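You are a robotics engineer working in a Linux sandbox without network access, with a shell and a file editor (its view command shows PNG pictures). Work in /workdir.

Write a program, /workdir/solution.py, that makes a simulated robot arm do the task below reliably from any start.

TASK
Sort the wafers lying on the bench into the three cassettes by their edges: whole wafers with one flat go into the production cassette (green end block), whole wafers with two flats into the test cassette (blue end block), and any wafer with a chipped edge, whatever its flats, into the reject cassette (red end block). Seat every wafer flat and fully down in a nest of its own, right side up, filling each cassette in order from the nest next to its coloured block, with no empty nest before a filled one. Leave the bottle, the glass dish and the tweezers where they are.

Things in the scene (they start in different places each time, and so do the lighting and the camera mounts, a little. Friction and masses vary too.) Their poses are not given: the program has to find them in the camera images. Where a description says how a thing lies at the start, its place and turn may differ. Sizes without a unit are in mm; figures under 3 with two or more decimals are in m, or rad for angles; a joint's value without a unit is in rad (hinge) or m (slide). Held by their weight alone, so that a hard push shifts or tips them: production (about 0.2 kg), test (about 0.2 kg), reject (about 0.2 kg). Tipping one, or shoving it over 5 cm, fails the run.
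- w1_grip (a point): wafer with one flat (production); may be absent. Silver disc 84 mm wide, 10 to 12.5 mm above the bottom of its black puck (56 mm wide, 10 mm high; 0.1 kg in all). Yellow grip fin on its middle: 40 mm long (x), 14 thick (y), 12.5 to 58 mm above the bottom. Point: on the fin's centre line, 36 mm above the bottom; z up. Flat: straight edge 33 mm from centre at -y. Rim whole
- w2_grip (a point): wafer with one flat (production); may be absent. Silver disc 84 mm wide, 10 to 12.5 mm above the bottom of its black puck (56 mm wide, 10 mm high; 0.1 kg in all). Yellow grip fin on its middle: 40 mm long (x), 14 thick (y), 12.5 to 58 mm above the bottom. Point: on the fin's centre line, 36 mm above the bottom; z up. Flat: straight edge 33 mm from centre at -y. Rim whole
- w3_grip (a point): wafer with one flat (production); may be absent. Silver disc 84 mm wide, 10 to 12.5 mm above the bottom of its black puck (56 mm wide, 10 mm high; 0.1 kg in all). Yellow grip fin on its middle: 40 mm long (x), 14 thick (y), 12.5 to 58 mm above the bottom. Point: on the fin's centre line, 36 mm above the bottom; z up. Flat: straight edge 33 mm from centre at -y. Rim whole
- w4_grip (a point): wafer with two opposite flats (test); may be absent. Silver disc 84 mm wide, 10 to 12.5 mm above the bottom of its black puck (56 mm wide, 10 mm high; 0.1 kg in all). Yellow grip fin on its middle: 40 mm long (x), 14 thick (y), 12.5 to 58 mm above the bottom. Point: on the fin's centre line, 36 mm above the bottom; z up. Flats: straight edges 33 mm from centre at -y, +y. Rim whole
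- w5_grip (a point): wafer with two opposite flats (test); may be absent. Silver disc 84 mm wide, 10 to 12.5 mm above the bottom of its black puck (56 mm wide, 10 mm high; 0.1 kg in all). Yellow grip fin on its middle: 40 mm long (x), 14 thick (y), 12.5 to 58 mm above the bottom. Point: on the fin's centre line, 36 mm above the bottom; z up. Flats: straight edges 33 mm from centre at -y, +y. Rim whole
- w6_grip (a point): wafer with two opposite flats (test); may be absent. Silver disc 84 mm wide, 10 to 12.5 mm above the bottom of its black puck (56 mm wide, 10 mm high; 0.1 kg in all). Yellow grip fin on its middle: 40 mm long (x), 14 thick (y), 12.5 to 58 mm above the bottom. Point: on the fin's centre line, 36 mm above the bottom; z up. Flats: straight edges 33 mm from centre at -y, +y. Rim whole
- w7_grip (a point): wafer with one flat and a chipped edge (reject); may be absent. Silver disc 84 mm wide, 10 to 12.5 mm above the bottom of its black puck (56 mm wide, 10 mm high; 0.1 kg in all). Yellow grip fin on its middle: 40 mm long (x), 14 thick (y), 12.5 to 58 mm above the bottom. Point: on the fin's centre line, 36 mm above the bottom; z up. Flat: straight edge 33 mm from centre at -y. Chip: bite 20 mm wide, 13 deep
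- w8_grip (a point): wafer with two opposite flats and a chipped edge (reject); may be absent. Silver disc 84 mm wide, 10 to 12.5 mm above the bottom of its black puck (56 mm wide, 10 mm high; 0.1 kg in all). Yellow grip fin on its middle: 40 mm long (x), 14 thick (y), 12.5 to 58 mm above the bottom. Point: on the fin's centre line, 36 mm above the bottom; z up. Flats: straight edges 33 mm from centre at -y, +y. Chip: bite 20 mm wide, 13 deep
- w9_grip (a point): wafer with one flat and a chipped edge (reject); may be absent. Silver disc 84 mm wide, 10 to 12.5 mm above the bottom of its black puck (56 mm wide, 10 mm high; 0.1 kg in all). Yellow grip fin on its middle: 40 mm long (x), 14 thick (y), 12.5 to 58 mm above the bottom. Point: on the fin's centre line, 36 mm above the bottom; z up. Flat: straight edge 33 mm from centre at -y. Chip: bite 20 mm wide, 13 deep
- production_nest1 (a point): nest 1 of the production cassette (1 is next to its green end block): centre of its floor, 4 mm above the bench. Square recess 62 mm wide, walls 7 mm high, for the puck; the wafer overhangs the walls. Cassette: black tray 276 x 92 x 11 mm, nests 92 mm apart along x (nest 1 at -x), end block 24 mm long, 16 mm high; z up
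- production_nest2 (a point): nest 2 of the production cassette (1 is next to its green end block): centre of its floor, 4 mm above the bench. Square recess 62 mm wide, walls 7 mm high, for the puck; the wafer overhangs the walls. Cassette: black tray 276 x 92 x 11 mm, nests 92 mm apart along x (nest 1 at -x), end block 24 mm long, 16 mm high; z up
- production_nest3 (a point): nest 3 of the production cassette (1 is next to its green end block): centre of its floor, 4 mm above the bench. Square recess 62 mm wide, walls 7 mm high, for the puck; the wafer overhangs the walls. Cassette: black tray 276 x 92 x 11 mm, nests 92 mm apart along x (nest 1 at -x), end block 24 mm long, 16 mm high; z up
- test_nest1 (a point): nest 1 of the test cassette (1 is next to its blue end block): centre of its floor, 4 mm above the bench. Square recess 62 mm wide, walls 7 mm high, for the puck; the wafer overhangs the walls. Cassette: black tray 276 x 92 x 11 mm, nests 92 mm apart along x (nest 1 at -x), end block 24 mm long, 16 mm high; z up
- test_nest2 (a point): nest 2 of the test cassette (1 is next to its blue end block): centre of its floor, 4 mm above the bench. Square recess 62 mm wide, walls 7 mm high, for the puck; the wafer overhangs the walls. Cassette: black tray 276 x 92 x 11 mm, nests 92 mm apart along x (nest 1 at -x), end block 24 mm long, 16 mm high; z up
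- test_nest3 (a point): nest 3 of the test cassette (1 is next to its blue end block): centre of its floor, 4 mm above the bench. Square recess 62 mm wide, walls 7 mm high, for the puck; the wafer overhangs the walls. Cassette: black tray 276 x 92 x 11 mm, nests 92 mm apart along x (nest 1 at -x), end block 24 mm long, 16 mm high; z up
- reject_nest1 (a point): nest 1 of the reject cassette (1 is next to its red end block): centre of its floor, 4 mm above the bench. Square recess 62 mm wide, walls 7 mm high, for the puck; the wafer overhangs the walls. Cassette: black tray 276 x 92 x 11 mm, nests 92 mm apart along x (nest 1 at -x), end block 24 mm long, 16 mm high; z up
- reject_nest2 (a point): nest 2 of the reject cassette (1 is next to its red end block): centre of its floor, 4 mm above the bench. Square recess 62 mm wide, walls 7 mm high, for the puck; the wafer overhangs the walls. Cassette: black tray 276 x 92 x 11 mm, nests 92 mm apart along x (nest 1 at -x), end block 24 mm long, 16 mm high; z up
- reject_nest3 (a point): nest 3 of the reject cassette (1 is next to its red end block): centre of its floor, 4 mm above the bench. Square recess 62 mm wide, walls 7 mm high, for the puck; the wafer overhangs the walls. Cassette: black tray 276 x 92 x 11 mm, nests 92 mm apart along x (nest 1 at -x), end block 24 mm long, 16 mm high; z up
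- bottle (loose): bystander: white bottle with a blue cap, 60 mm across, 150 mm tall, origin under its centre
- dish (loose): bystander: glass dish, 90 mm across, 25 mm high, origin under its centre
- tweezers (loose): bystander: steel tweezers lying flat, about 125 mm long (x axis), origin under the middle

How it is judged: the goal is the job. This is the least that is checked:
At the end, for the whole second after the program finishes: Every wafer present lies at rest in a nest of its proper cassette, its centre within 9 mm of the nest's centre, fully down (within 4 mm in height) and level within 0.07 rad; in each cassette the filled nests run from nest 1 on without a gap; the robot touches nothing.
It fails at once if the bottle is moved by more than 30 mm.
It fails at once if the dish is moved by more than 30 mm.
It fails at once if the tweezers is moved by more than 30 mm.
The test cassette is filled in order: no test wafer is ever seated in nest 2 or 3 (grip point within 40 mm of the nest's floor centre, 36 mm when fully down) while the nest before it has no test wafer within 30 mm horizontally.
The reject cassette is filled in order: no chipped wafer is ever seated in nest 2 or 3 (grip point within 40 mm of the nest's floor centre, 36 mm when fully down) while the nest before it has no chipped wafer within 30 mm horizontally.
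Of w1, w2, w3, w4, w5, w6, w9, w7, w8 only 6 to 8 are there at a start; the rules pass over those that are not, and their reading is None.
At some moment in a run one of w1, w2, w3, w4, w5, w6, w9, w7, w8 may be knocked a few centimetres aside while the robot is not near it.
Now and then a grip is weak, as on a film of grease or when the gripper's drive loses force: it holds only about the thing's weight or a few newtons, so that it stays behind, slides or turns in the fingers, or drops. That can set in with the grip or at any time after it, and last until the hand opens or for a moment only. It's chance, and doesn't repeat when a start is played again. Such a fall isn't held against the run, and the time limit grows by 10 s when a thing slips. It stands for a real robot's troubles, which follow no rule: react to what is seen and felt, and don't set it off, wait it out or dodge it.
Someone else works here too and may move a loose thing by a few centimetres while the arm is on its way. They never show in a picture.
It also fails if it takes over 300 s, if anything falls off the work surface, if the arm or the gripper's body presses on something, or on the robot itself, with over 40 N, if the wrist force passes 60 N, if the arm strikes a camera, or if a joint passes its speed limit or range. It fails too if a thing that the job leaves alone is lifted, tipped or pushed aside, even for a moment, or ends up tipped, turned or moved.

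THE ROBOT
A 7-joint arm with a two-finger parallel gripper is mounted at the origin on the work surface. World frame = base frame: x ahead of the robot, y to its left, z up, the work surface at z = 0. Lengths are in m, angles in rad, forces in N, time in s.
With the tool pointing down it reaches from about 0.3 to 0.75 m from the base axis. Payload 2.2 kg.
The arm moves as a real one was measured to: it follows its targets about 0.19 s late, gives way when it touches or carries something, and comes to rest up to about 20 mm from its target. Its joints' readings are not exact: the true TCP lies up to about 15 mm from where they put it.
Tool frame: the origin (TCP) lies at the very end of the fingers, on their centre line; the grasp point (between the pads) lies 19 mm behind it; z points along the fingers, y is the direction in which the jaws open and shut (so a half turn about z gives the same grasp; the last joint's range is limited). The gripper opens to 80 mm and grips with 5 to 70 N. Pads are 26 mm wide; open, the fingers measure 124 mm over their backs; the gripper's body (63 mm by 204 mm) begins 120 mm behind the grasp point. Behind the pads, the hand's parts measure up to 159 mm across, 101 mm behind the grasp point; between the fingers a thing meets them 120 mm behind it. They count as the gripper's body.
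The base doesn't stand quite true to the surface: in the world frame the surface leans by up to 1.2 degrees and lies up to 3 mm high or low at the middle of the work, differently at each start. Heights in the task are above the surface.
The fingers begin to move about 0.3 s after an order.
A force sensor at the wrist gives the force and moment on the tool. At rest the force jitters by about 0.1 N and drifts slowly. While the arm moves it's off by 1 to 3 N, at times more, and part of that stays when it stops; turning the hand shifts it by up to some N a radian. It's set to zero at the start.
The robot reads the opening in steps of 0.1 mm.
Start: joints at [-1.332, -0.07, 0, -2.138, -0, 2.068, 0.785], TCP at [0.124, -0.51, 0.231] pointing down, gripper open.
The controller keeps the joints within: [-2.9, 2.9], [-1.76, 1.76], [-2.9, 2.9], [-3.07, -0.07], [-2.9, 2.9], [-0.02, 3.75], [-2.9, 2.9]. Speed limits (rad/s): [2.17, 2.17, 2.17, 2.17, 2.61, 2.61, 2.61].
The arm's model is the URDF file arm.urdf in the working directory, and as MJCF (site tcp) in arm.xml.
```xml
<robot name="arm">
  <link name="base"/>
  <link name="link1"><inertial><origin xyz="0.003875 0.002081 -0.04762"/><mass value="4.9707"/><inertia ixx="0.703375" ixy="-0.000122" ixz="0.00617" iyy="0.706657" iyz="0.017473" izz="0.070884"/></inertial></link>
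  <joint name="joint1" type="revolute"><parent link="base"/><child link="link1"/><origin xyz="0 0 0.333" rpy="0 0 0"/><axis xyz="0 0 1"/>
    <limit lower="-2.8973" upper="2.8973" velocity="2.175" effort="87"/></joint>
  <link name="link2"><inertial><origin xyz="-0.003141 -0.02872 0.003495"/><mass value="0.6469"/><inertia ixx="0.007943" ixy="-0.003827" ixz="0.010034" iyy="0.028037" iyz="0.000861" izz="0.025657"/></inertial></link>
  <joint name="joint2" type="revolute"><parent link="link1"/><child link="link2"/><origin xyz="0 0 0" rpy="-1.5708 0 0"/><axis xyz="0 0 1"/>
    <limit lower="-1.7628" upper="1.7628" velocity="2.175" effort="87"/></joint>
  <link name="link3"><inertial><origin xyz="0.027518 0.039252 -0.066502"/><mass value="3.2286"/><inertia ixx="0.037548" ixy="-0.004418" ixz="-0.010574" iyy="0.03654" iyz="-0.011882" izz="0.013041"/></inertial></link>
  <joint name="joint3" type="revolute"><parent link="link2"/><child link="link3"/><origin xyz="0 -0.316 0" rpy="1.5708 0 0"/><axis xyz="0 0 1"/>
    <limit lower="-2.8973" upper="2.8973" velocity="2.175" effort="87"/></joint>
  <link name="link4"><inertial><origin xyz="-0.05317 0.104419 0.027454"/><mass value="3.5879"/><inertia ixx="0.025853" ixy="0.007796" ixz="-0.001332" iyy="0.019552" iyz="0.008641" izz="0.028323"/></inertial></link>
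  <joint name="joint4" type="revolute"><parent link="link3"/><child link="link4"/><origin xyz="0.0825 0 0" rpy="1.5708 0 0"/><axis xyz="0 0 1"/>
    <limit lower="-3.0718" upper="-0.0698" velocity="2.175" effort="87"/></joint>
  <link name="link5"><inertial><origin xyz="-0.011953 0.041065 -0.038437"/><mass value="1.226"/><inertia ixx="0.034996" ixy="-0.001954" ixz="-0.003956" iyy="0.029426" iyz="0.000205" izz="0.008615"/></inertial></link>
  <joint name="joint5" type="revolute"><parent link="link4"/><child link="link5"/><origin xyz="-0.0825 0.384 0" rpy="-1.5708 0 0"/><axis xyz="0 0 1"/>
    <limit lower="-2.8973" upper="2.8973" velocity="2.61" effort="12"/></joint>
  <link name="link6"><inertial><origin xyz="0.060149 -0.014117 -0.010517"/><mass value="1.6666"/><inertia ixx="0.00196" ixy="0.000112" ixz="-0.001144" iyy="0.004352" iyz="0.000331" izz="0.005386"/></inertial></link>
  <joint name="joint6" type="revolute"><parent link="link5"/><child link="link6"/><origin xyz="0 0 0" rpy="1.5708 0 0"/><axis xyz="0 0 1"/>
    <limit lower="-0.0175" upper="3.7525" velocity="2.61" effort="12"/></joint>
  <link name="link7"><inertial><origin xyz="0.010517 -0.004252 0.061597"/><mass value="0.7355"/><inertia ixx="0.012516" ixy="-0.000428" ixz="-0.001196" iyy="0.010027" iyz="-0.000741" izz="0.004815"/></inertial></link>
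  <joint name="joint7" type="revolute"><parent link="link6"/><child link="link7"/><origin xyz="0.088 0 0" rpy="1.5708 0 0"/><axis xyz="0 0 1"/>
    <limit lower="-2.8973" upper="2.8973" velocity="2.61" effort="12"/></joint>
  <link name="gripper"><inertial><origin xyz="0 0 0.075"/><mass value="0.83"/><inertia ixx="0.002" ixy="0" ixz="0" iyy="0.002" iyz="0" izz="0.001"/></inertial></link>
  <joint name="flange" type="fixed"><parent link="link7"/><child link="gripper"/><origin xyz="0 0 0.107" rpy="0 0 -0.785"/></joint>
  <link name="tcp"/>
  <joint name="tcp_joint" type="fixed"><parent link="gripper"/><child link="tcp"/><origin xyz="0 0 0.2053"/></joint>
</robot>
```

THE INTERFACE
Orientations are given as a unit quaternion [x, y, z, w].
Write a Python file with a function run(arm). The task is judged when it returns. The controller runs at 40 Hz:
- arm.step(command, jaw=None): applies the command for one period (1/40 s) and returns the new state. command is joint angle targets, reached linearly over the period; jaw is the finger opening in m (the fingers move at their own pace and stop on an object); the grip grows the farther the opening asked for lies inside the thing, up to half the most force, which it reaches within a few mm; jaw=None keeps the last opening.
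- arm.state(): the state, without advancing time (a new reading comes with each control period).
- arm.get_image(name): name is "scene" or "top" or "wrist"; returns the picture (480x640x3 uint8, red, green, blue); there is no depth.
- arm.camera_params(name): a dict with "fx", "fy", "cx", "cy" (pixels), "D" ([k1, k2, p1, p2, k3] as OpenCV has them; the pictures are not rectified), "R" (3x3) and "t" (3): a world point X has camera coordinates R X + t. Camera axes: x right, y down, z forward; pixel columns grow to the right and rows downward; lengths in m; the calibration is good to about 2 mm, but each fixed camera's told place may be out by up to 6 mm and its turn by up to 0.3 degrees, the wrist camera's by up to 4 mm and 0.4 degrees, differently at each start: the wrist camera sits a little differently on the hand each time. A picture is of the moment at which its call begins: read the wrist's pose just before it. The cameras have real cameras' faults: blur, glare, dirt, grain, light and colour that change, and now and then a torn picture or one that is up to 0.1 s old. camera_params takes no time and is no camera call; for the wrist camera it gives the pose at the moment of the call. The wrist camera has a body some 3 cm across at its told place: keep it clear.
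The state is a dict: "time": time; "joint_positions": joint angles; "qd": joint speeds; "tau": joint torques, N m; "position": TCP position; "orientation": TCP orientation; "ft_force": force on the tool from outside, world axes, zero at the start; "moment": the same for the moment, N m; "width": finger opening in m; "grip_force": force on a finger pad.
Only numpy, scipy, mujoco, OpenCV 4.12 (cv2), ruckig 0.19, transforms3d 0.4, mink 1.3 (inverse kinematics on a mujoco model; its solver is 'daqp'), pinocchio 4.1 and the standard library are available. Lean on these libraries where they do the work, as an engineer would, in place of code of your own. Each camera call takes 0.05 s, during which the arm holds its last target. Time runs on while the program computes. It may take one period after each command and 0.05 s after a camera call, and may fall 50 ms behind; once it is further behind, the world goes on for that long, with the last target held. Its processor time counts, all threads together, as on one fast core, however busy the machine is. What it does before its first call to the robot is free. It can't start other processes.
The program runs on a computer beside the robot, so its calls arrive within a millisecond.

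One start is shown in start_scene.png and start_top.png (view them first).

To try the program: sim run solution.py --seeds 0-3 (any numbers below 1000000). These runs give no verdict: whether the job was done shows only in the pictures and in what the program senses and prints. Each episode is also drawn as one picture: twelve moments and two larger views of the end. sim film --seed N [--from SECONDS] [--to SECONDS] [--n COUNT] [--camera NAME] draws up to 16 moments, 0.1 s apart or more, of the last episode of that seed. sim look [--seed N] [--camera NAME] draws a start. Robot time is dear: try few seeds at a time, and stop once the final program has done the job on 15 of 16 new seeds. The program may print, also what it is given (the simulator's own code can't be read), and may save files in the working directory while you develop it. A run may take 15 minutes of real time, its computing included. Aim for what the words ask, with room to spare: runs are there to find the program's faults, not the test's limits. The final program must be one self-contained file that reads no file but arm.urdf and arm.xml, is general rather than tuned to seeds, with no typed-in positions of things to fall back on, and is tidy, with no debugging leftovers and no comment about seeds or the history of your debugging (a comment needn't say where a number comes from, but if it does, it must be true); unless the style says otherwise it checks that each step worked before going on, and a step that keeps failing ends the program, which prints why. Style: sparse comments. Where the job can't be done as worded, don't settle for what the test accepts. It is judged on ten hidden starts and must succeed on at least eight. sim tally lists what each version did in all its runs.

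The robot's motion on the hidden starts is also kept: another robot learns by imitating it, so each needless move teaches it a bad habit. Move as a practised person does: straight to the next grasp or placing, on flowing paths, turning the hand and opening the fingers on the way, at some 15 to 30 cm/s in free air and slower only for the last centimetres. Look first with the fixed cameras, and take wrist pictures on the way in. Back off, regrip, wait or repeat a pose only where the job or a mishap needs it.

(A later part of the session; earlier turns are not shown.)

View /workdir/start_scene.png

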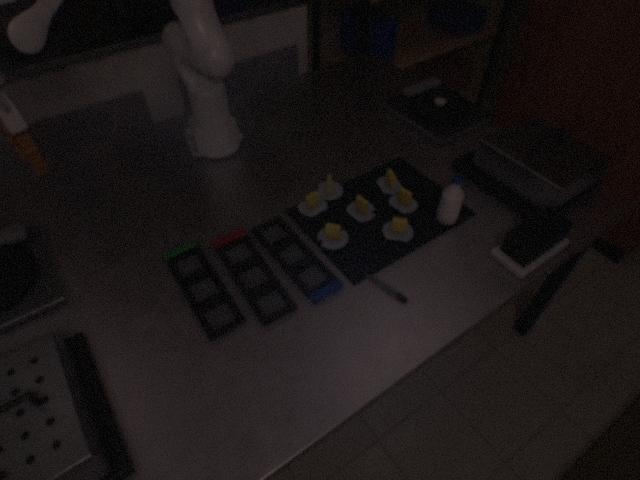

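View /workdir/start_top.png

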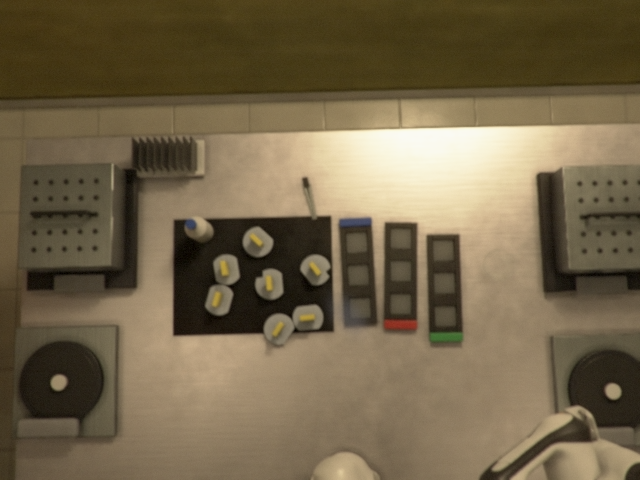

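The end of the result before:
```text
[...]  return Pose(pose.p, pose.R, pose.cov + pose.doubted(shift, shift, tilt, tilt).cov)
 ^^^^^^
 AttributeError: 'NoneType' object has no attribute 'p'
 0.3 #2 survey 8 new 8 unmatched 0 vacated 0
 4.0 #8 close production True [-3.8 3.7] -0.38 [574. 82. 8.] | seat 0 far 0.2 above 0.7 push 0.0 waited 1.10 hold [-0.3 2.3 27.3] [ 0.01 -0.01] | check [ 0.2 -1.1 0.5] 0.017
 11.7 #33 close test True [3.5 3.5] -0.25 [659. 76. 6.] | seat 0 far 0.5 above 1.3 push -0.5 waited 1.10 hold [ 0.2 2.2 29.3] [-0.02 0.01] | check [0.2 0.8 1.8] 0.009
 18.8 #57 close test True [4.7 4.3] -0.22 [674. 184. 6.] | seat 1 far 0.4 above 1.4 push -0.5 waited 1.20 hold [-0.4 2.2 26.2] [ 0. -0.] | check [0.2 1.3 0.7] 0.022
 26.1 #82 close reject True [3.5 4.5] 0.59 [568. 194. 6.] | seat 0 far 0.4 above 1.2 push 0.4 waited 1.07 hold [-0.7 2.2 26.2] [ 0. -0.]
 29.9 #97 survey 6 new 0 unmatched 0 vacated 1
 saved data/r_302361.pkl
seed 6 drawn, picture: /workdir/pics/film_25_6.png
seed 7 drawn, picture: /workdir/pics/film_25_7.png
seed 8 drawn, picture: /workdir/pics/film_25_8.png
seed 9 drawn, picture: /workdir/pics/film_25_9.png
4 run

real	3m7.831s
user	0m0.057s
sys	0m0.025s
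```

```bash
cd /workdir; sim film --seed 8 --from 14.3 --to 16.7 --n 12 --camera wrist; python3 show.py 116192 125:142;python3 show.py 116192 163:172; python3 show.py 60790 120:142 | cut -c1-200; python3 show.py 116192 133 134 135 136 138 140 145 168 175; cp m.png m2.png; python3 show.py 60790 125 127 129 134 139 141
```

View /workdir/m2.png

View /workdir/m.png

```text
picture: /workdir/pics/part_0_8.png
128 36.17 H 0.68 [-0.3  -1.08 25.2 ] [0. 0.] w 12.2 g 35 None None far 410.5 above -1.8
129 36.55 H 0.70 [-0.38 -0.95 25.37] [0.01 0.  ] w 12.1 g 35 None None far 411.4 above 9.3
130 36.92 H 0.66 [-0.4  -0.92 25.51] [0.01 0.  ] w 12.1 g 35 None None far 391.4 above 74.7
131 37.30 H 0.68 [-0.37 -0.91 25.45] [0.01 0.  ] w 12.1 g 35 None None far 300.6 above 89.2
132 37.67 H 0.69 [-0.41 -0.9  25.42] [0.01 0.  ] w 12.1 g 35 None None far 206.5 above 88.3
133 37.88 H 0.77 [-0.36 -0.92 25.56] [0.01 0.  ] w 12.1 g 35 [570.57 -47.07   6.27] [-1.34 -1.04] 0.1 met 0.89 9.27 far 148.7 above 89.2
134 38.08 H 0.79 [-0.34 -0.93 25.62] [0. 0.] w 12.1 g 35 [568.9  -48.75   6.45] [-1.47 -0.94] 0.2 met 0.87 7.75 far 91.3 above 89.5
135 38.27 H 0.79 [-0.36 -0.94 25.62] [0. 0.] w 12.1 g 35 [567.32 -50.08   6.29] [-1.48 -0.97] 0.2 met 0.62 5.47 far 36.9 above 88.5
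136 38.48 H 0.81 [-0.34 -0.94 25.64] [-0.  0.] w 12.1 g 35 [566.34 -51.05   6.93] [-1.49 -0.98] 0.2 met 0.59 5.47 far 7.8 above 83.5
137 38.67 H 0.75 [-0.33 -0.93 25.65] [-0.  0.] w 12.1 g 35 [568.19 -44.21  29.72] [-1.53 -1.03] 0.4 met 0.64 1.39 far 0.6 above 57.0
138 38.88 H 0.76 [-0.36 -0.92 25.67] [-0.  0.] w 12.1 g 35 [568.65 -43.7   25.76] [-1.64 -1.18] 0.2 met 0.62 1.08 far 7.7 above 25.3
139 39.08 H 0.78 [-0.4  -0.91 25.69] [-0.  0.] w 12.1 g 35 [567.53 -36.71  10.98] [-1.7  -1.22] 0.3 met 0.71 1.02 far 6.5 above 7.4
140 39.27 H 0.77 [-0.43 -0.9  25.7 ] [-0.  0.] w 12.1 g 35 [567.8  -37.17  12.4 ] [-1.71 -1.16] 0.4 met 0.65 0.55 far 4.0 above 8.5
141 39.48 H 0.79 [-0.44 -0.9  25.73] [-0.  0.] w 12.1 g 35 [567.66 -36.61  11.89] [-1.73 -1.18] 0.4 met 0.69 0.61 far 3.5 above 9.1
164 44.88 H 0.82 [-0.53 -0.84 25.52] [ 0.01 -0.  ] w 12.2 g 35 [567.02 -55.45  10.98] [-1.77 -1.14] 0.7 met 0.65 0.36 far 8.0 above -2.2
165 45.08 H 0.82 [-0.58 -0.79 25.62] [ 0.01 -0.  ] w 12.1 g 35 [567.12 -55.51  11.14] [-1.79 -1.12] 0.7 met 0.64 0.33 far 20.1 above -0.6
166 45.27 H 0.82 [-0.57 -0.77 25.69] [ 0.01 -0.  ] w 12.1 g 35 [567.18 -55.31  11.07] [-1.83 -1.12] 0.7 met 0.59 0.33 far 20.3 above 6.0
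167 45.48 H 0.79 [-0.56 -0.76 25.75] [ 0.01 -0.  ] w 12.1 g 35 [566.93 -54.44  11.17] [-1.71 -1.04] 0.8 met 0.62 0.66 far 17.3 above 8.5
168 45.67 H 0.77 [-0.56 -0.74 25.78] [ 0.01 -0.  ] w 12.1 g 35 [566.73 -53.98  11.33] [-1.58 -1.05] 0.9 met 0.62 0.39 far 14.5 above 10.2
169 45.88 H 0.78 [-0.57 -0.73 25.84] [ 0.01 -0.  ] w 12.1 g 35 [566.84 -53.96  11.31] [-1.51 -1.04] 0.9 met 0.62 0.27 far 14.4 above 11.4
170 46.08 H 0.78 [-0.58 -0.73 25.89] [ 0.01 -0.  ] w 12.1 g 35 [566.81 -53.91  11.34] [-1.46 -1.03] 1.0 met 0.64 0.25 far 14.2 above 11.4
171 46.27 H 0.79 [-0.58 -0.72 25.94] [ 0.01 -0.  ] w 12.1 g 35 [566.82 -53.9   11.36] [-1.42 -1.02] 1.0 met 0.63 0.25 far 14.1 above 11.4
120 34.08 W rel [  61. -130.  116.] [369.01 225.83  11.58] [ 0.13 -0.14] -15.9 met 0.79 [-0.42  0.41] 0.16 False
121 34.27 W rel [ 52. -93. 116.] [369.96 226.88  11.44] [ 0.06 -0.17] -16.8 met 0.81 [-0.82  0.95] 0.20 False
122 34.48 W rel [ 46. -77. 116.] [370.3  226.98  11.48] [ 0.01 -0.26] -17.2 met 0.84 [-1.36  1.69] 0.25 False
123 34.67 W rel [ 41. -70. 117.] [370.44 226.79  11.44] [-0.01 -0.25] -17.2 met 0.72 [-1.75  2.4 ] 0.18 False
124 34.88 W rel [ 35. -63. 117.] [370.41 226.39  11.09] [-0.05 -0.23] -17.0 met 0.63 [-1.87  3.01] 0.13 False
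125 35.08 W rel [ 29. -56. 117.] [370.01 226.14  11.63] [ 0.01 -0.25] -16.9 met 0.66 [-1.98  3.58] 0.07 True
126 35.27 W rel [ 24. -49. 116.] [369.63 226.07  12.1 ] [ 0.08 -0.24] -16.9 met 0.63 [-2.24  4.15] 0.07 True
127 35.48 W rel [ 22. -43. 116.] [369.1  226.    12.78] [ 0.19 -0.14] -17.0 met 0.68 [-2.74  4.76] 0.10 True
128 35.67 W rel [ 20. -37. 115.] [368.66 226.03  13.01] [ 0.27 -0.05] -17.1 met 0.72 [-3.4   5.34] 0.13 False
129 35.88 W rel [ 17. -31. 115.] [368.07 226.14  12.85] [0.31 0.01] -17.1 met 0.80 [-4.11  5.8 ] 0.18 False
130 36.08 W rel [  9. -24. 115.] [367.71 226.68  13.22] [0.31 0.01] -17.3 met 0.75 [-4.85  6.36] 0.23 False
131 36.27 W rel [  1. -17. 115.] [367.36 227.22  13.15] [ 0.34 -0.05] -17.4 met 0.81 [-5.52  6.96] 0.24 False
132 36.48 W rel [ -7. -10. 115.] [367.09 228.09  13.41] [ 0.38 -0.1 ] -17.2 met 0.81 [-6.16  7.57] 0.24 False
133 36.67 W rel [-15.  -3. 114.] [367.   228.84  13.64] [ 0.38 -0.23] -17.1 met 0.69 [-6.57  8.15] 0.22 False
134 36.88 W rel [-23.   5. 115.] [367.07 229.41  13.32] [ 0.41 -0.29] -16.9 met 0.71 [-6.95  8.82] 0.20 False
135 37.08 W rel [-24.   6. 115.] [367.05 229.57  13.12] [ 0.47 -0.38] -17.0 met 0.69 [-7.38  9.6 ] 0.16 False
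136 37.27 W rel [-24.   6. 115.] [367.04 229.64  12.96] [ 0.52 -0.44] -17.0 met 0.67 [-7.8 10.4] 0.14 False
137 37.48 W rel [-24.   6. 115.] [367.03 229.69  12.84] [ 0.56 -0.49] -17.0 met 0.67 [-8.21 11.16] 0.12 False
138 37.67 W rel [-24.   7. 115.] [367.03 229.74  12.77] [ 0.59 -0.52] -17.0 met 0.64 [-8.57 11.94] 0.12 True
139 37.88 W rel [-23.   7. 115.] [367.   229.73  12.73] [ 0.6  -0.54] -17.0 met 0.70 [-9.02 12.64] 0.12 False
140 38.08 W rel [-14.   7.  99.] [366.92 229.45  12.74] [ 0.63 -0.55] -17.0 met 0.78 [-9.62 13.26] 0.13 False
141 38.27 W rel [-1.  3. 70.] [366.66 229.04  12.88] [ 0.62 -0.58] -17.0 met 0.82 [-10.37  13.77] 0.13 False
```

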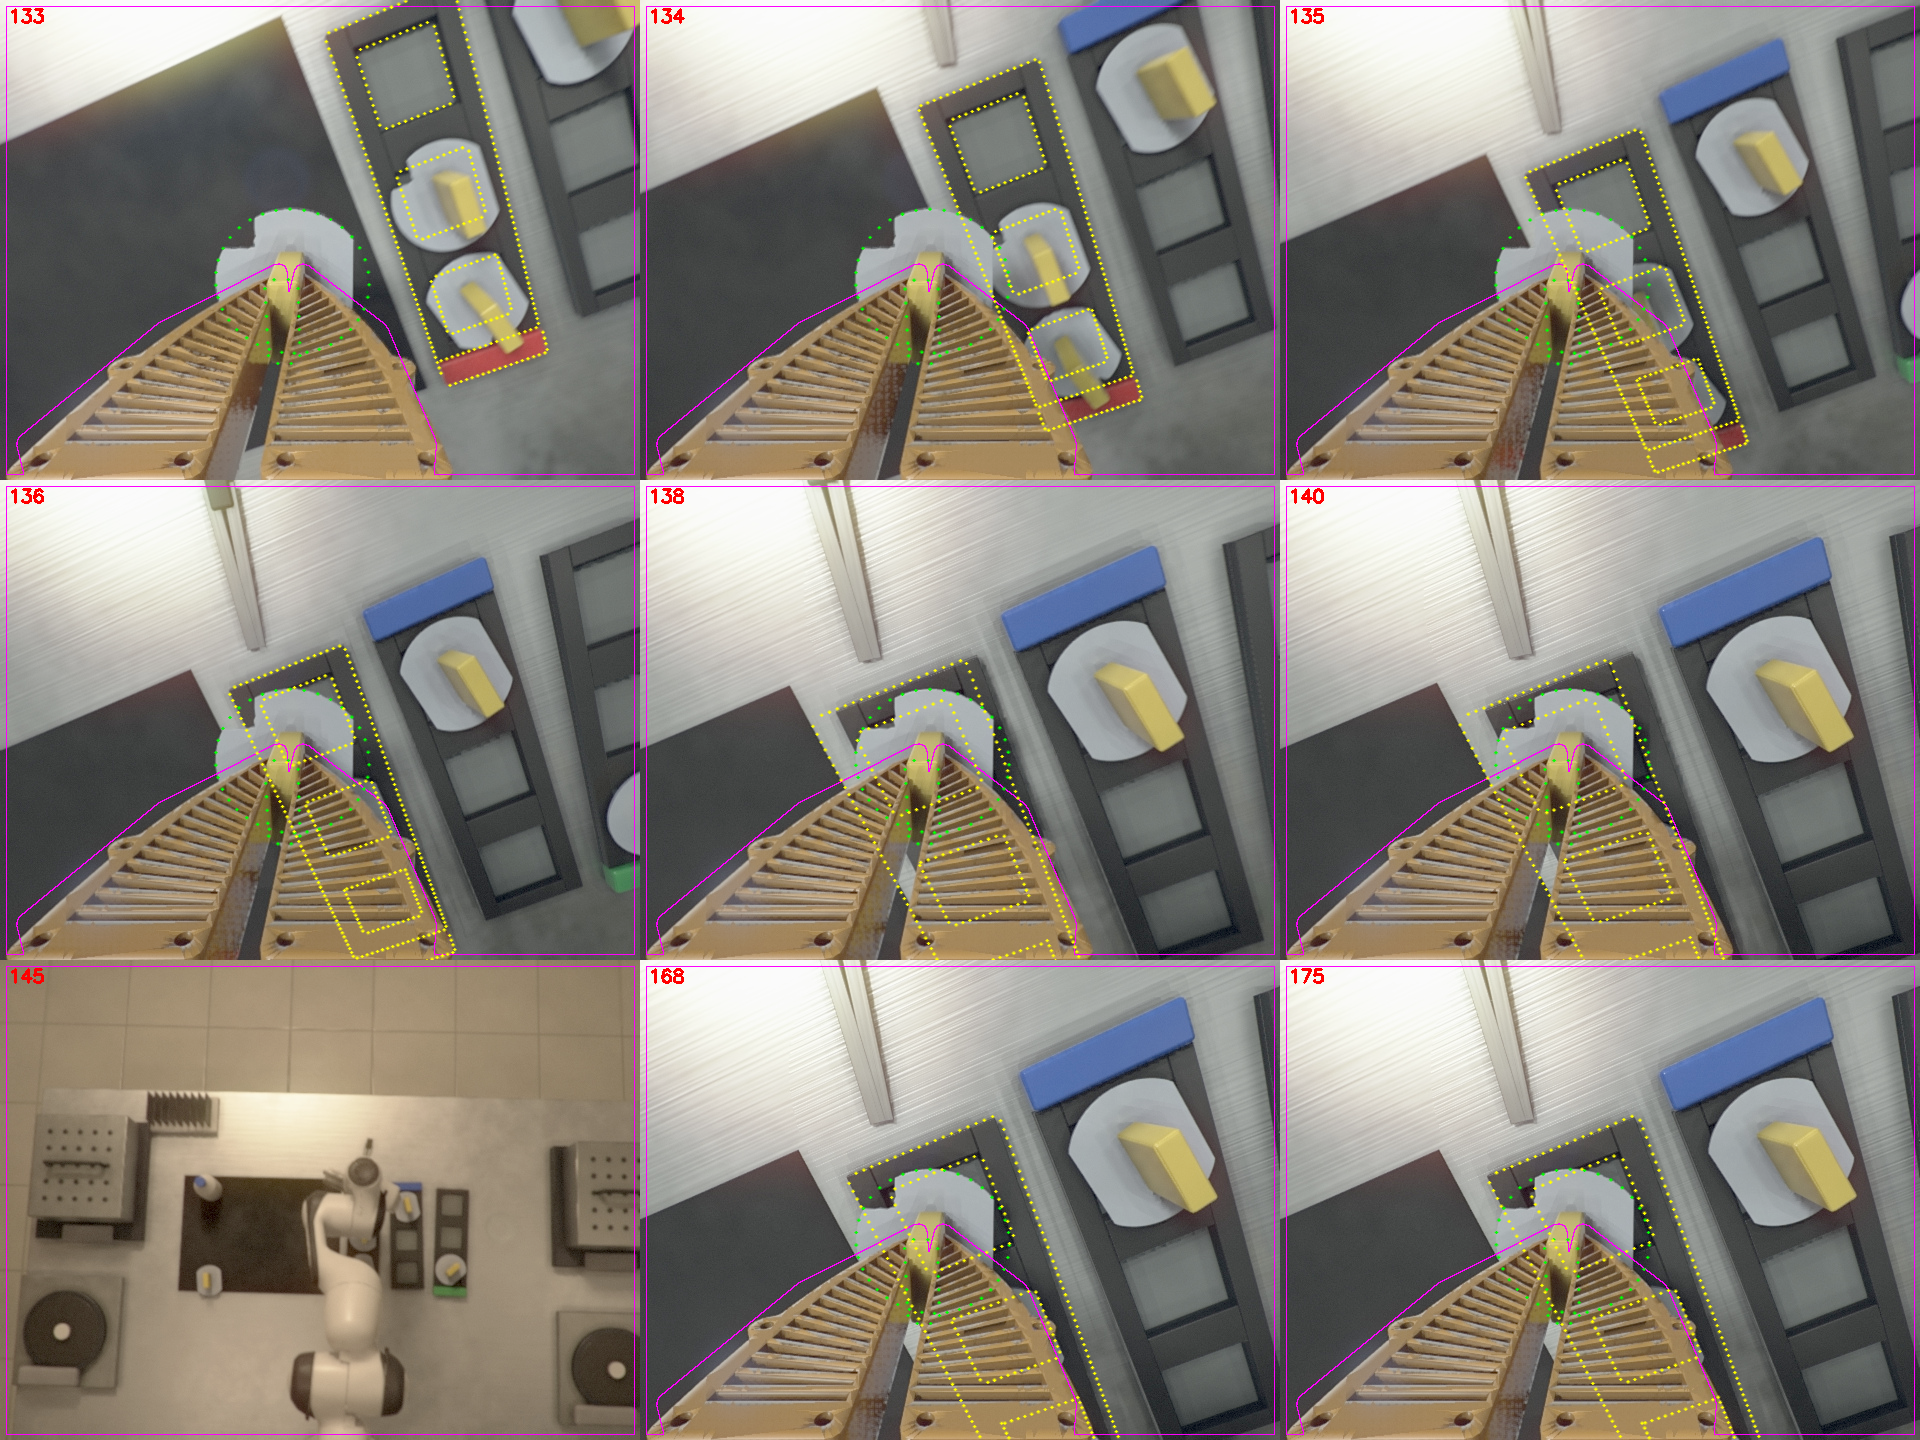

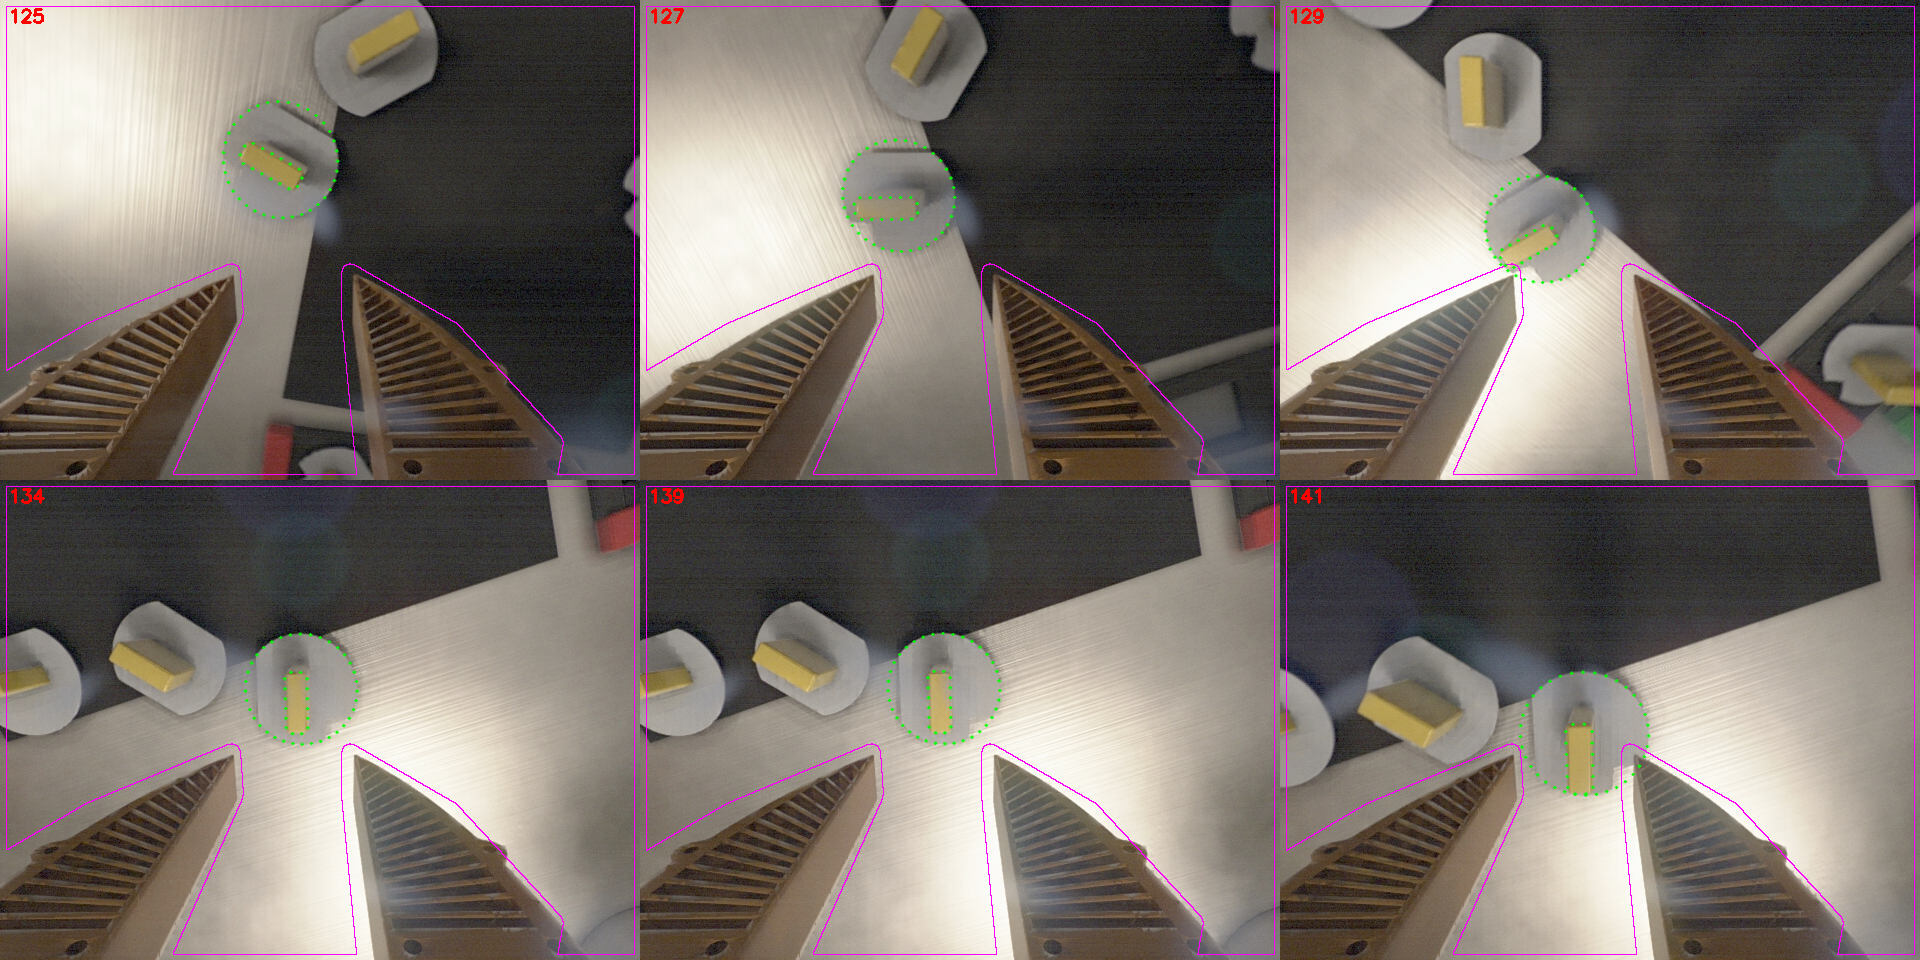

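View /workdir/pics/part_0_8.png

View /workdir/pics/film_25_8.png

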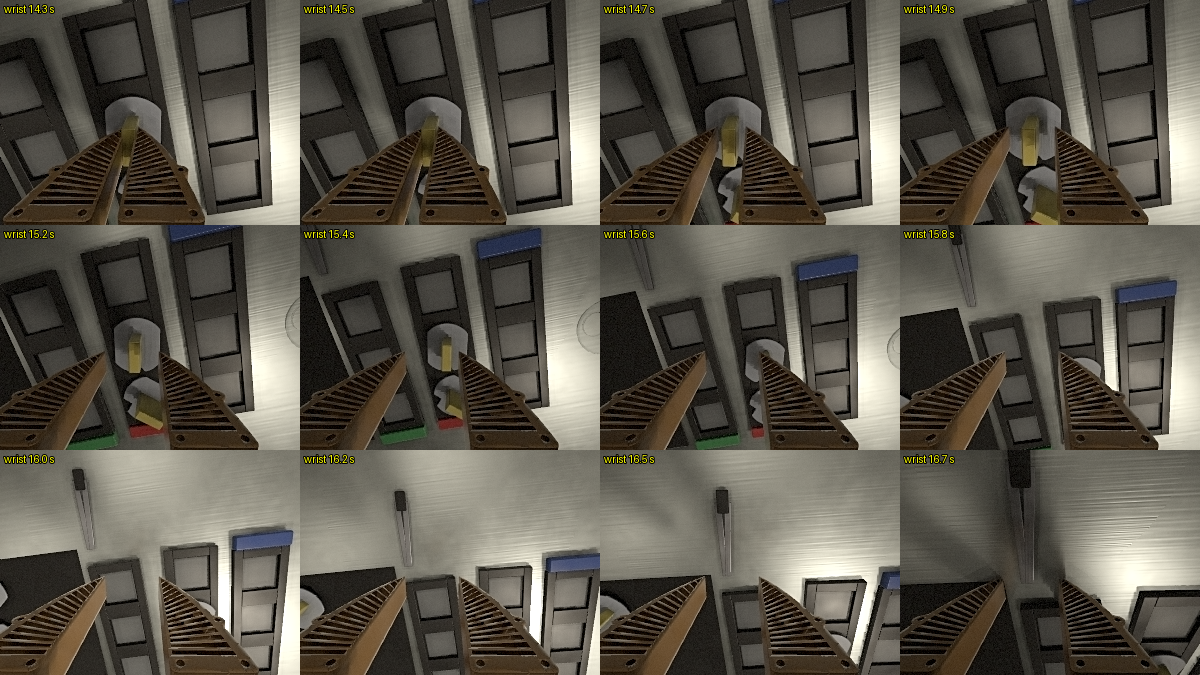

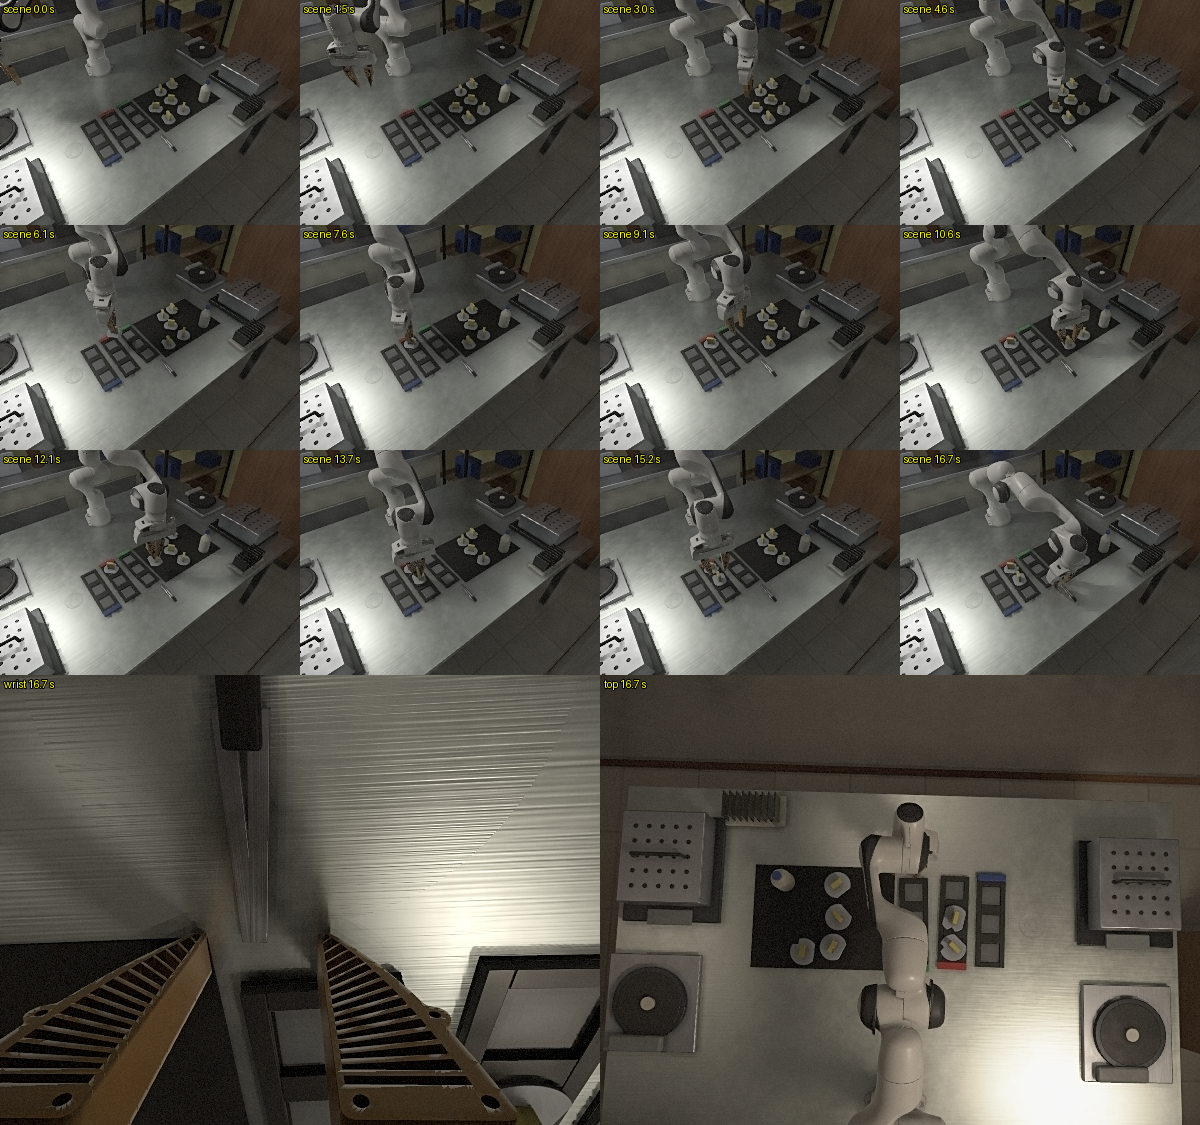

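```bash
cd /workdir; cat > t3.py <<'E'
from lib import *
def tops():
    for f in sorted(glob.glob('data/s??.pkl')):
        d=pickle.load(open(f,'rb'));yield f,View(np.median(d['top'],0).astype(np.uint8),d['top_p'])
    for f in sorted(glob.glob('data/r_*.pkl')):
        d=pickle.load(open(f,'rb'));P=[(n,p) for n,p in enumerate(d['pics']) if p[0]=='top']
        for i in range(0,len(P)-2,3):
            class A:
                ims=[mkview(p).image for n,p in P[i:i+3]]
                def state(s): return P[i+2][1][1]
                def step(s,*a): return s.state()
                def get_image(s,n): return s.ims.pop()
                def camera_params(s,n): return P[i][1][2]
            yield f+'#%d'%P[i+2][0],Robot(A(),M).top_view()
if __name__=='__main__':
  T=[];S=[]
  for f,v in tops():
    rgb=balanced(v);r,g,b=cv2.split(rgb)
    for x in blobs(v,rgb,np.minimum(r,g)-b,11,.12,.052):
        ok=0.025<x.length<0.058 and 0.009<x.width<0.03 and x.light[1]>0.5 and x.light[0]>x.light[2]
        if ok and x.contrast>.33: S.append([x.length*1e3,x.width*1e3,x.contrast,*x.light]);continue
        if ok and x.contrast>.16 or x.contrast>.3:
            print(len(T),f,x.xy,'%.0fx%.0f %.2f'%(x.length*1e3,x.width*1e3,x.contrast),x.light,ok)
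            u=v.project(np.array([*x.xy,.052]));im=cv2.resize(cv2.getRectSubPix(v.image,(50,50),tuple(u))[...,::-1],None,fx=3,fy=3);cv2.putText(im,str(len(T)),(2,14),0,.5,(0,0,255));T.append(im)
  print(np.percentile(S,[0,1,50,99,100],axis=0));tile(T,10)
E
python3 t3.py
cat > chipset.py <<'E'
from lib import *
import os
out=pickle.load(open('data/chips.pkl','rb')) if os.path.exists('data/chips.pkl') else {}
T=[]
for fn in sorted(glob.glob('data/r_*.pkl')):
    d=pickle.load(open(fn,'rb'));fr=[]
    for t,n,a in d['extra']:
        if a[0]=='W' and a[2][2]>.55 and n<len(d['pics']): fr.append((d['pics'][n],a[2][:2]));fl=a[3]
        if a[0]=='close' and fr:
            key=f'{fn[7:-4]}#{n}'
            if key not in out:
                out[key]=dict(frames=[f for f in fr if abs(wrap(yaw_of(f[1][1])-yaw_of(fr[-1][1][1])))<.15],flat=fl,kind=a[1])
                pic,p=fr[max(0,len(fr)-4)];v=mkview(pic);p=Pose(*p);x,y=np.meshgrid(np.linspace(-.05,.05,170),np.linspace(.05,-.05,170))
                im=sample(v.image,v.project(p(np.dstack([x,y,0*x+DISC_TOP]))))[...,::-1];im=cv2.normalize(im,None,0,255,cv2.NORM_MINMAX);cv2.putText(im,key+' '+a[1][:4],(2,12),0,.45,(0,0,255));T.append(im)
            fr=[]
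pickle.dump(out,open('data/chips.pkl','wb'));tile(T,10,'m2.png')
E
python3 chipset.py
```

View /workdir/m.png

View /workdir/m2.png

```text
0 data/s00.pkl [0.57 0.31] 36x16 0.31 [0.92 0.95 0.9 ] True
1 data/s00.pkl [0.22 0.61] 185x28 0.40 [1.28 1.37 1.5 ] False
2 data/s03.pkl [0.71 0.19] 65x17 0.31 [0.83 0.66 0.35] False
3 data/s08.pkl [ 0.82 -0.01] 25x13 0.21 [0.82 0.69 0.5 ] True
4 data/s08.pkl [ 0.22 -0.57] 147x12 0.38 [1.26 1.34 1.44] False
5 data/s09.pkl [0.32 0.63] 363x184 0.51 [1.09 1.16 1.25] False
6 data/s12.pkl [ 0.6  -0.67] 13x12 0.57 [1.6  1.73 1.8 ] False
7 data/r_116192.pkl#101 [0.44 0.31] 23x15 0.47 [1.07 0.96 0.58] False
8 data/r_116192.pkl#117 [ 0.47 -0.29] 38x14 0.33 [0.68 0.61 0.34] True
9 data/r_302361.pkl#2 [0.32 0.63] 354x175 0.53 [1.09 1.15 1.25] False
10 data/r_302361.pkl#11 [0.32 0.63] 354x177 0.53 [1.07 1.14 1.23] False
11 data/r_302361.pkl#25 [0.32 0.63] 355x178 0.54 [1.12 1.19 1.28] False
12 data/r_302361.pkl#36 [0.32 0.63] 358x179 0.52 [1.08 1.15 1.24] False
13 data/r_302361.pkl#48 [0.32 0.63] 355x179 0.53 [1.1  1.16 1.25] False
14 data/r_302361.pkl#60 [0.32 0.63] 356x178 0.53 [1.06 1.12 1.22] False
15 data/r_302361.pkl#74 [0.32 0.63] 359x180 0.53 [1.12 1.19 1.28] False
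16 data/r_302361.pkl#85 [0.32 0.63] 358x178 0.53 [1.05 1.12 1.21] False
17 data/r_302361.pkl#97 [0.32 0.63] 361x180 0.54 [1.12 1.19 1.29] False
18 data/r_60790.pkl#13 [0.56 0.19] 40x13 0.28 [0.73 0.68 0.47] True
19 data/r_60790.pkl#27 [0.56 0.19] 40x13 0.31 [0.74 0.68 0.46] True
20 data/r_60790.pkl#41 [0.56 0.19] 41x13 0.29 [0.77 0.71 0.48] True
[[25.01 12.69  0.34  0.76  0.72  0.43]
 [33.53 12.93  0.36  0.83  0.74  0.5 ]
 [36.69 15.22  0.54  1.19  1.09  0.71]
 [40.98 18.43  0.69  1.55  1.51  1.27]
 [42.22 19.15  0.71  1.63  1.59  1.34]]
```

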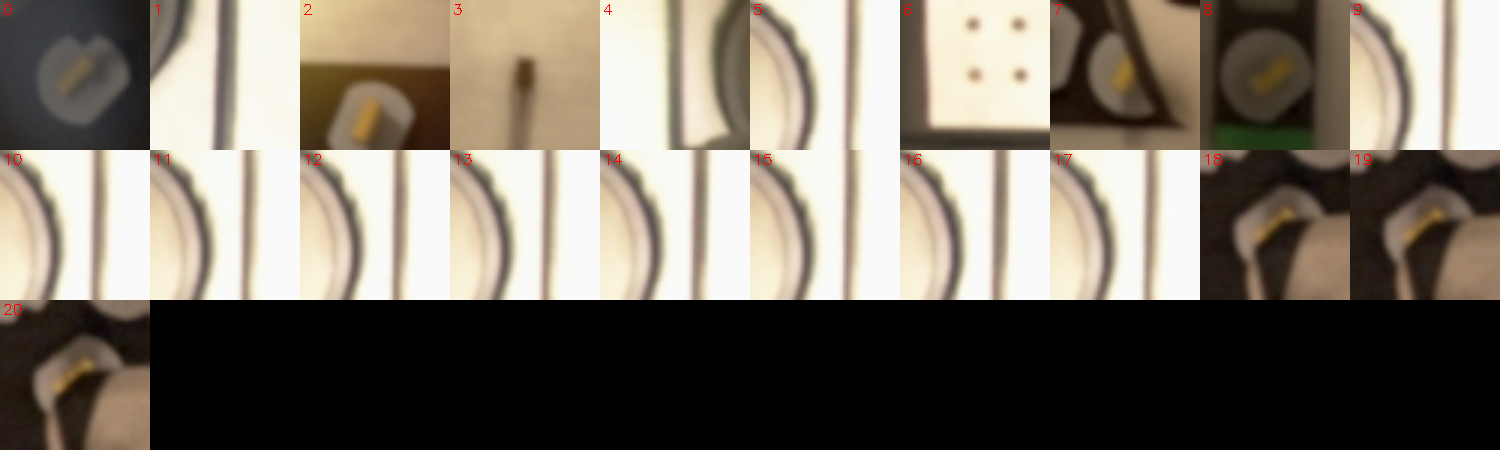

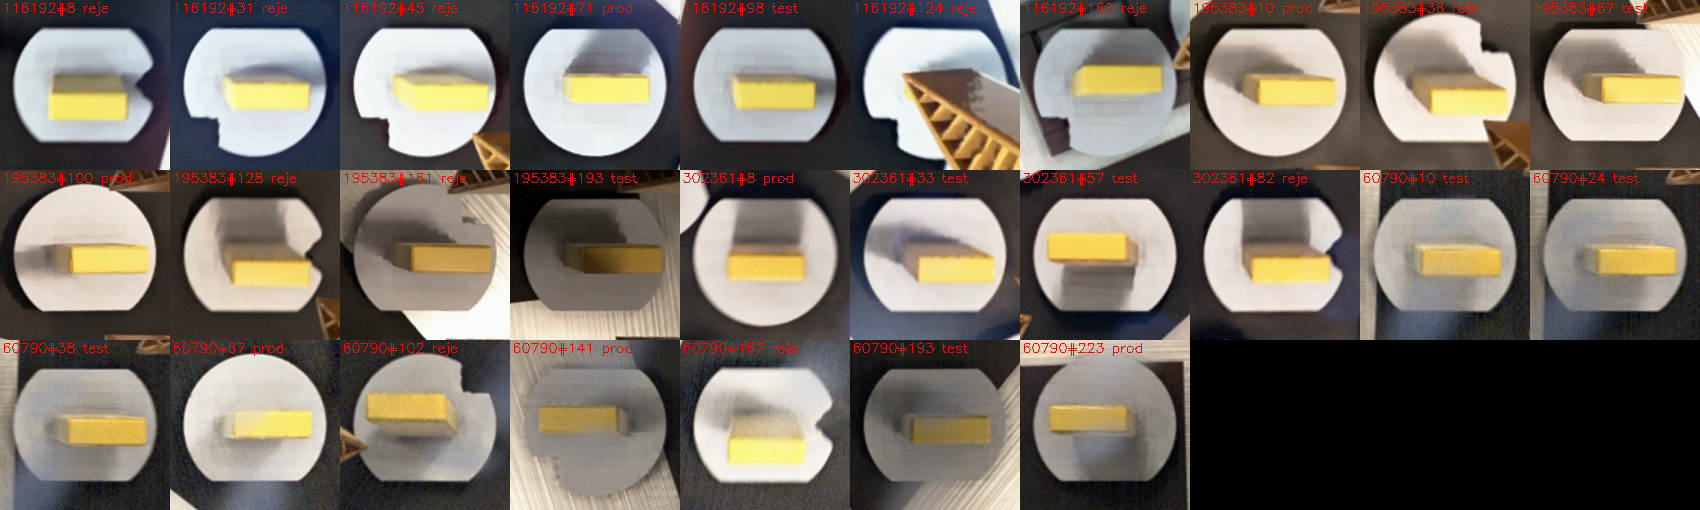

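```bash
cd /workdir; cat > t4.py <<'E'
from lib import *
D=pickle.load(open('data/chips.pkl','rb'));D['60790#141']['kind']='reject'
FINE=turned(line([RADIUS,0,DISC_TOP],[1,0,0],0.0009,2),ANGLES)
B=turned(join(*(line([RADIUS-CHIP_DEPTH,0,DISC_TOP]+0.009*rot_z(a)[:,0],-np.sign(a)*rot_z(a)[:,1],0.0055,8) for a in(-CHIP_HALF_ANGLE,CHIP_HALF_ANGLE))),ANGLES)
def steps(v,h,p,e,w,cw):
    px=v.project(p(e.points[:,None]+np.array([-3*w,-w,w,3*w])[:,None]*e.out[:,None]));c=sample(v.colour,px)*[1,cw,cw]
    s=(c[:,1]-c[:,2])/((c[:,1,:1]+c[:,2,:1])/2+40);s[sample(h,px)[:,1:3].max(1)>0]=np.nan;return s
V={k:[(mkview(pic),Pose(*p)) for pic,p in d['frames']] for k,d in D.items()}
for w,cw,n0 in ((.0015,2,.04),(.0015,1,.04),(.002,2,.04),(.0015,3,.04)):
  res=[]
  for k,d in D.items():
    num=np.zeros(72);den=np.zeros(72);per=[]
    for v,p in V[k]:
        h=hide_fin(v,v.hidden,p);r=steps(v,h,p,FINE,w,cw).reshape(72,2,3)
        r=np.linalg.norm(seen_mean(np.concatenate([np.roll(r,j,0) for j in range(-2,3)],1),1,4),axis=1)
        b=np.linalg.norm(seen_mean(steps(v,h,p,B,w,cw).reshape(72,2,8,3),2,3),axis=2)
        b=np.sqrt(np.where(np.isnan(b),b[:,::-1]*.5,b).prod(1));b=np.where(np.isnan(b)&(r>.1),0,b)
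        e=(b-r)/(b+r+n0)
        for s in(-1,1):
            if d['flat'][s]>0: e[maximum_filter1d(CUT[s],3,mode='wrap')]=-1
        num+=np.nan_to_num(e);den+=~np.isnan(e);per.append(e)
    sc=num/(den+.5);sc[den==0]=-1;i=sc.argmax();res.append((d['kind']=='reject',round(sc[i],2),k,i*5,np.array(per)[:,i]))
  res.sort(key=lambda r:r[:2]);print(w,cw,n0,np.array([r[1] for r in res if not r[0]]),np.array([r[1] for r in res if r[0]]))
  if (w,cw)==(.0015,2):
    for r in [r for r in res if not r[0]][-3:]+[r for r in res if r[0]][:3]:print('   ',*r)
E
python3 t4.py
```

```text
0.0015 2 0.04 [-0.82 -0.8  -0.78 -0.77 -0.76 -0.76 -0.75 -0.73 -0.72 -0.72 -0.63 -0.54 -0.46 -0.46 -0.4 ] [0.31 0.34 0.62 0.71 0.74 0.75 0.76 0.77 0.78 0.78 0.79 0.81]
    False -0.46 195383#67 25 [-0.74 -0.66 -0.37 -0.47 -0.41 -0.42 -0.44 -0.48 -0.43 -0.38]
    False -0.46 195383#193 5 [  nan -0.69 -0.46   nan   nan   nan   nan   nan   nan   nan]
    False -0.4 60790#223 70 [-0.69 -0.6  -0.46 -0.15 -0.19 -0.27 -0.65]
    True 0.31 60790#141 225 [-0.16 -0.    0.08  0.06  0.04  0.12  0.07  0.49  0.77  0.65  0.69  0.63  0.54  0.38  0.3   0.3   0.33  0.27  0.24  0.38  0.57   nan]
    True 0.34 195383#161 40 [0.53 0.54  nan 0.23 0.38 0.32 0.23 0.28 0.44 0.29]
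    True 0.62 302361#82 0 [-0.11  0.88  0.89  0.88  0.85   nan   nan]
0.0015 1 0.04 [-0.84 -0.8  -0.79 -0.77 -0.77 -0.76 -0.76 -0.75 -0.73 -0.72 -0.63 -0.48 -0.41 -0.37 -0.35] [0.24 0.31 0.62 0.76 0.76 0.78 0.79 0.8  0.8  0.8  0.82 0.82]
0.002 2 0.04 [-0.81 -0.78 -0.77 -0.74 -0.73 -0.72 -0.72 -0.72 -0.7  -0.7  -0.59 -0.56 -0.49 -0.49 -0.43] [0.3  0.46 0.67 0.71 0.73 0.76 0.76 0.78 0.78 0.79 0.79 0.81]
0.0015 3 0.04 [-0.8  -0.8  -0.78 -0.76 -0.76 -0.76 -0.72 -0.72 -0.71 -0.71 -0.63 -0.57 -0.51 -0.49 -0.44] [0.37 0.39 0.62 0.67 0.71 0.72 0.73 0.73 0.75 0.77 0.78 0.81]
```

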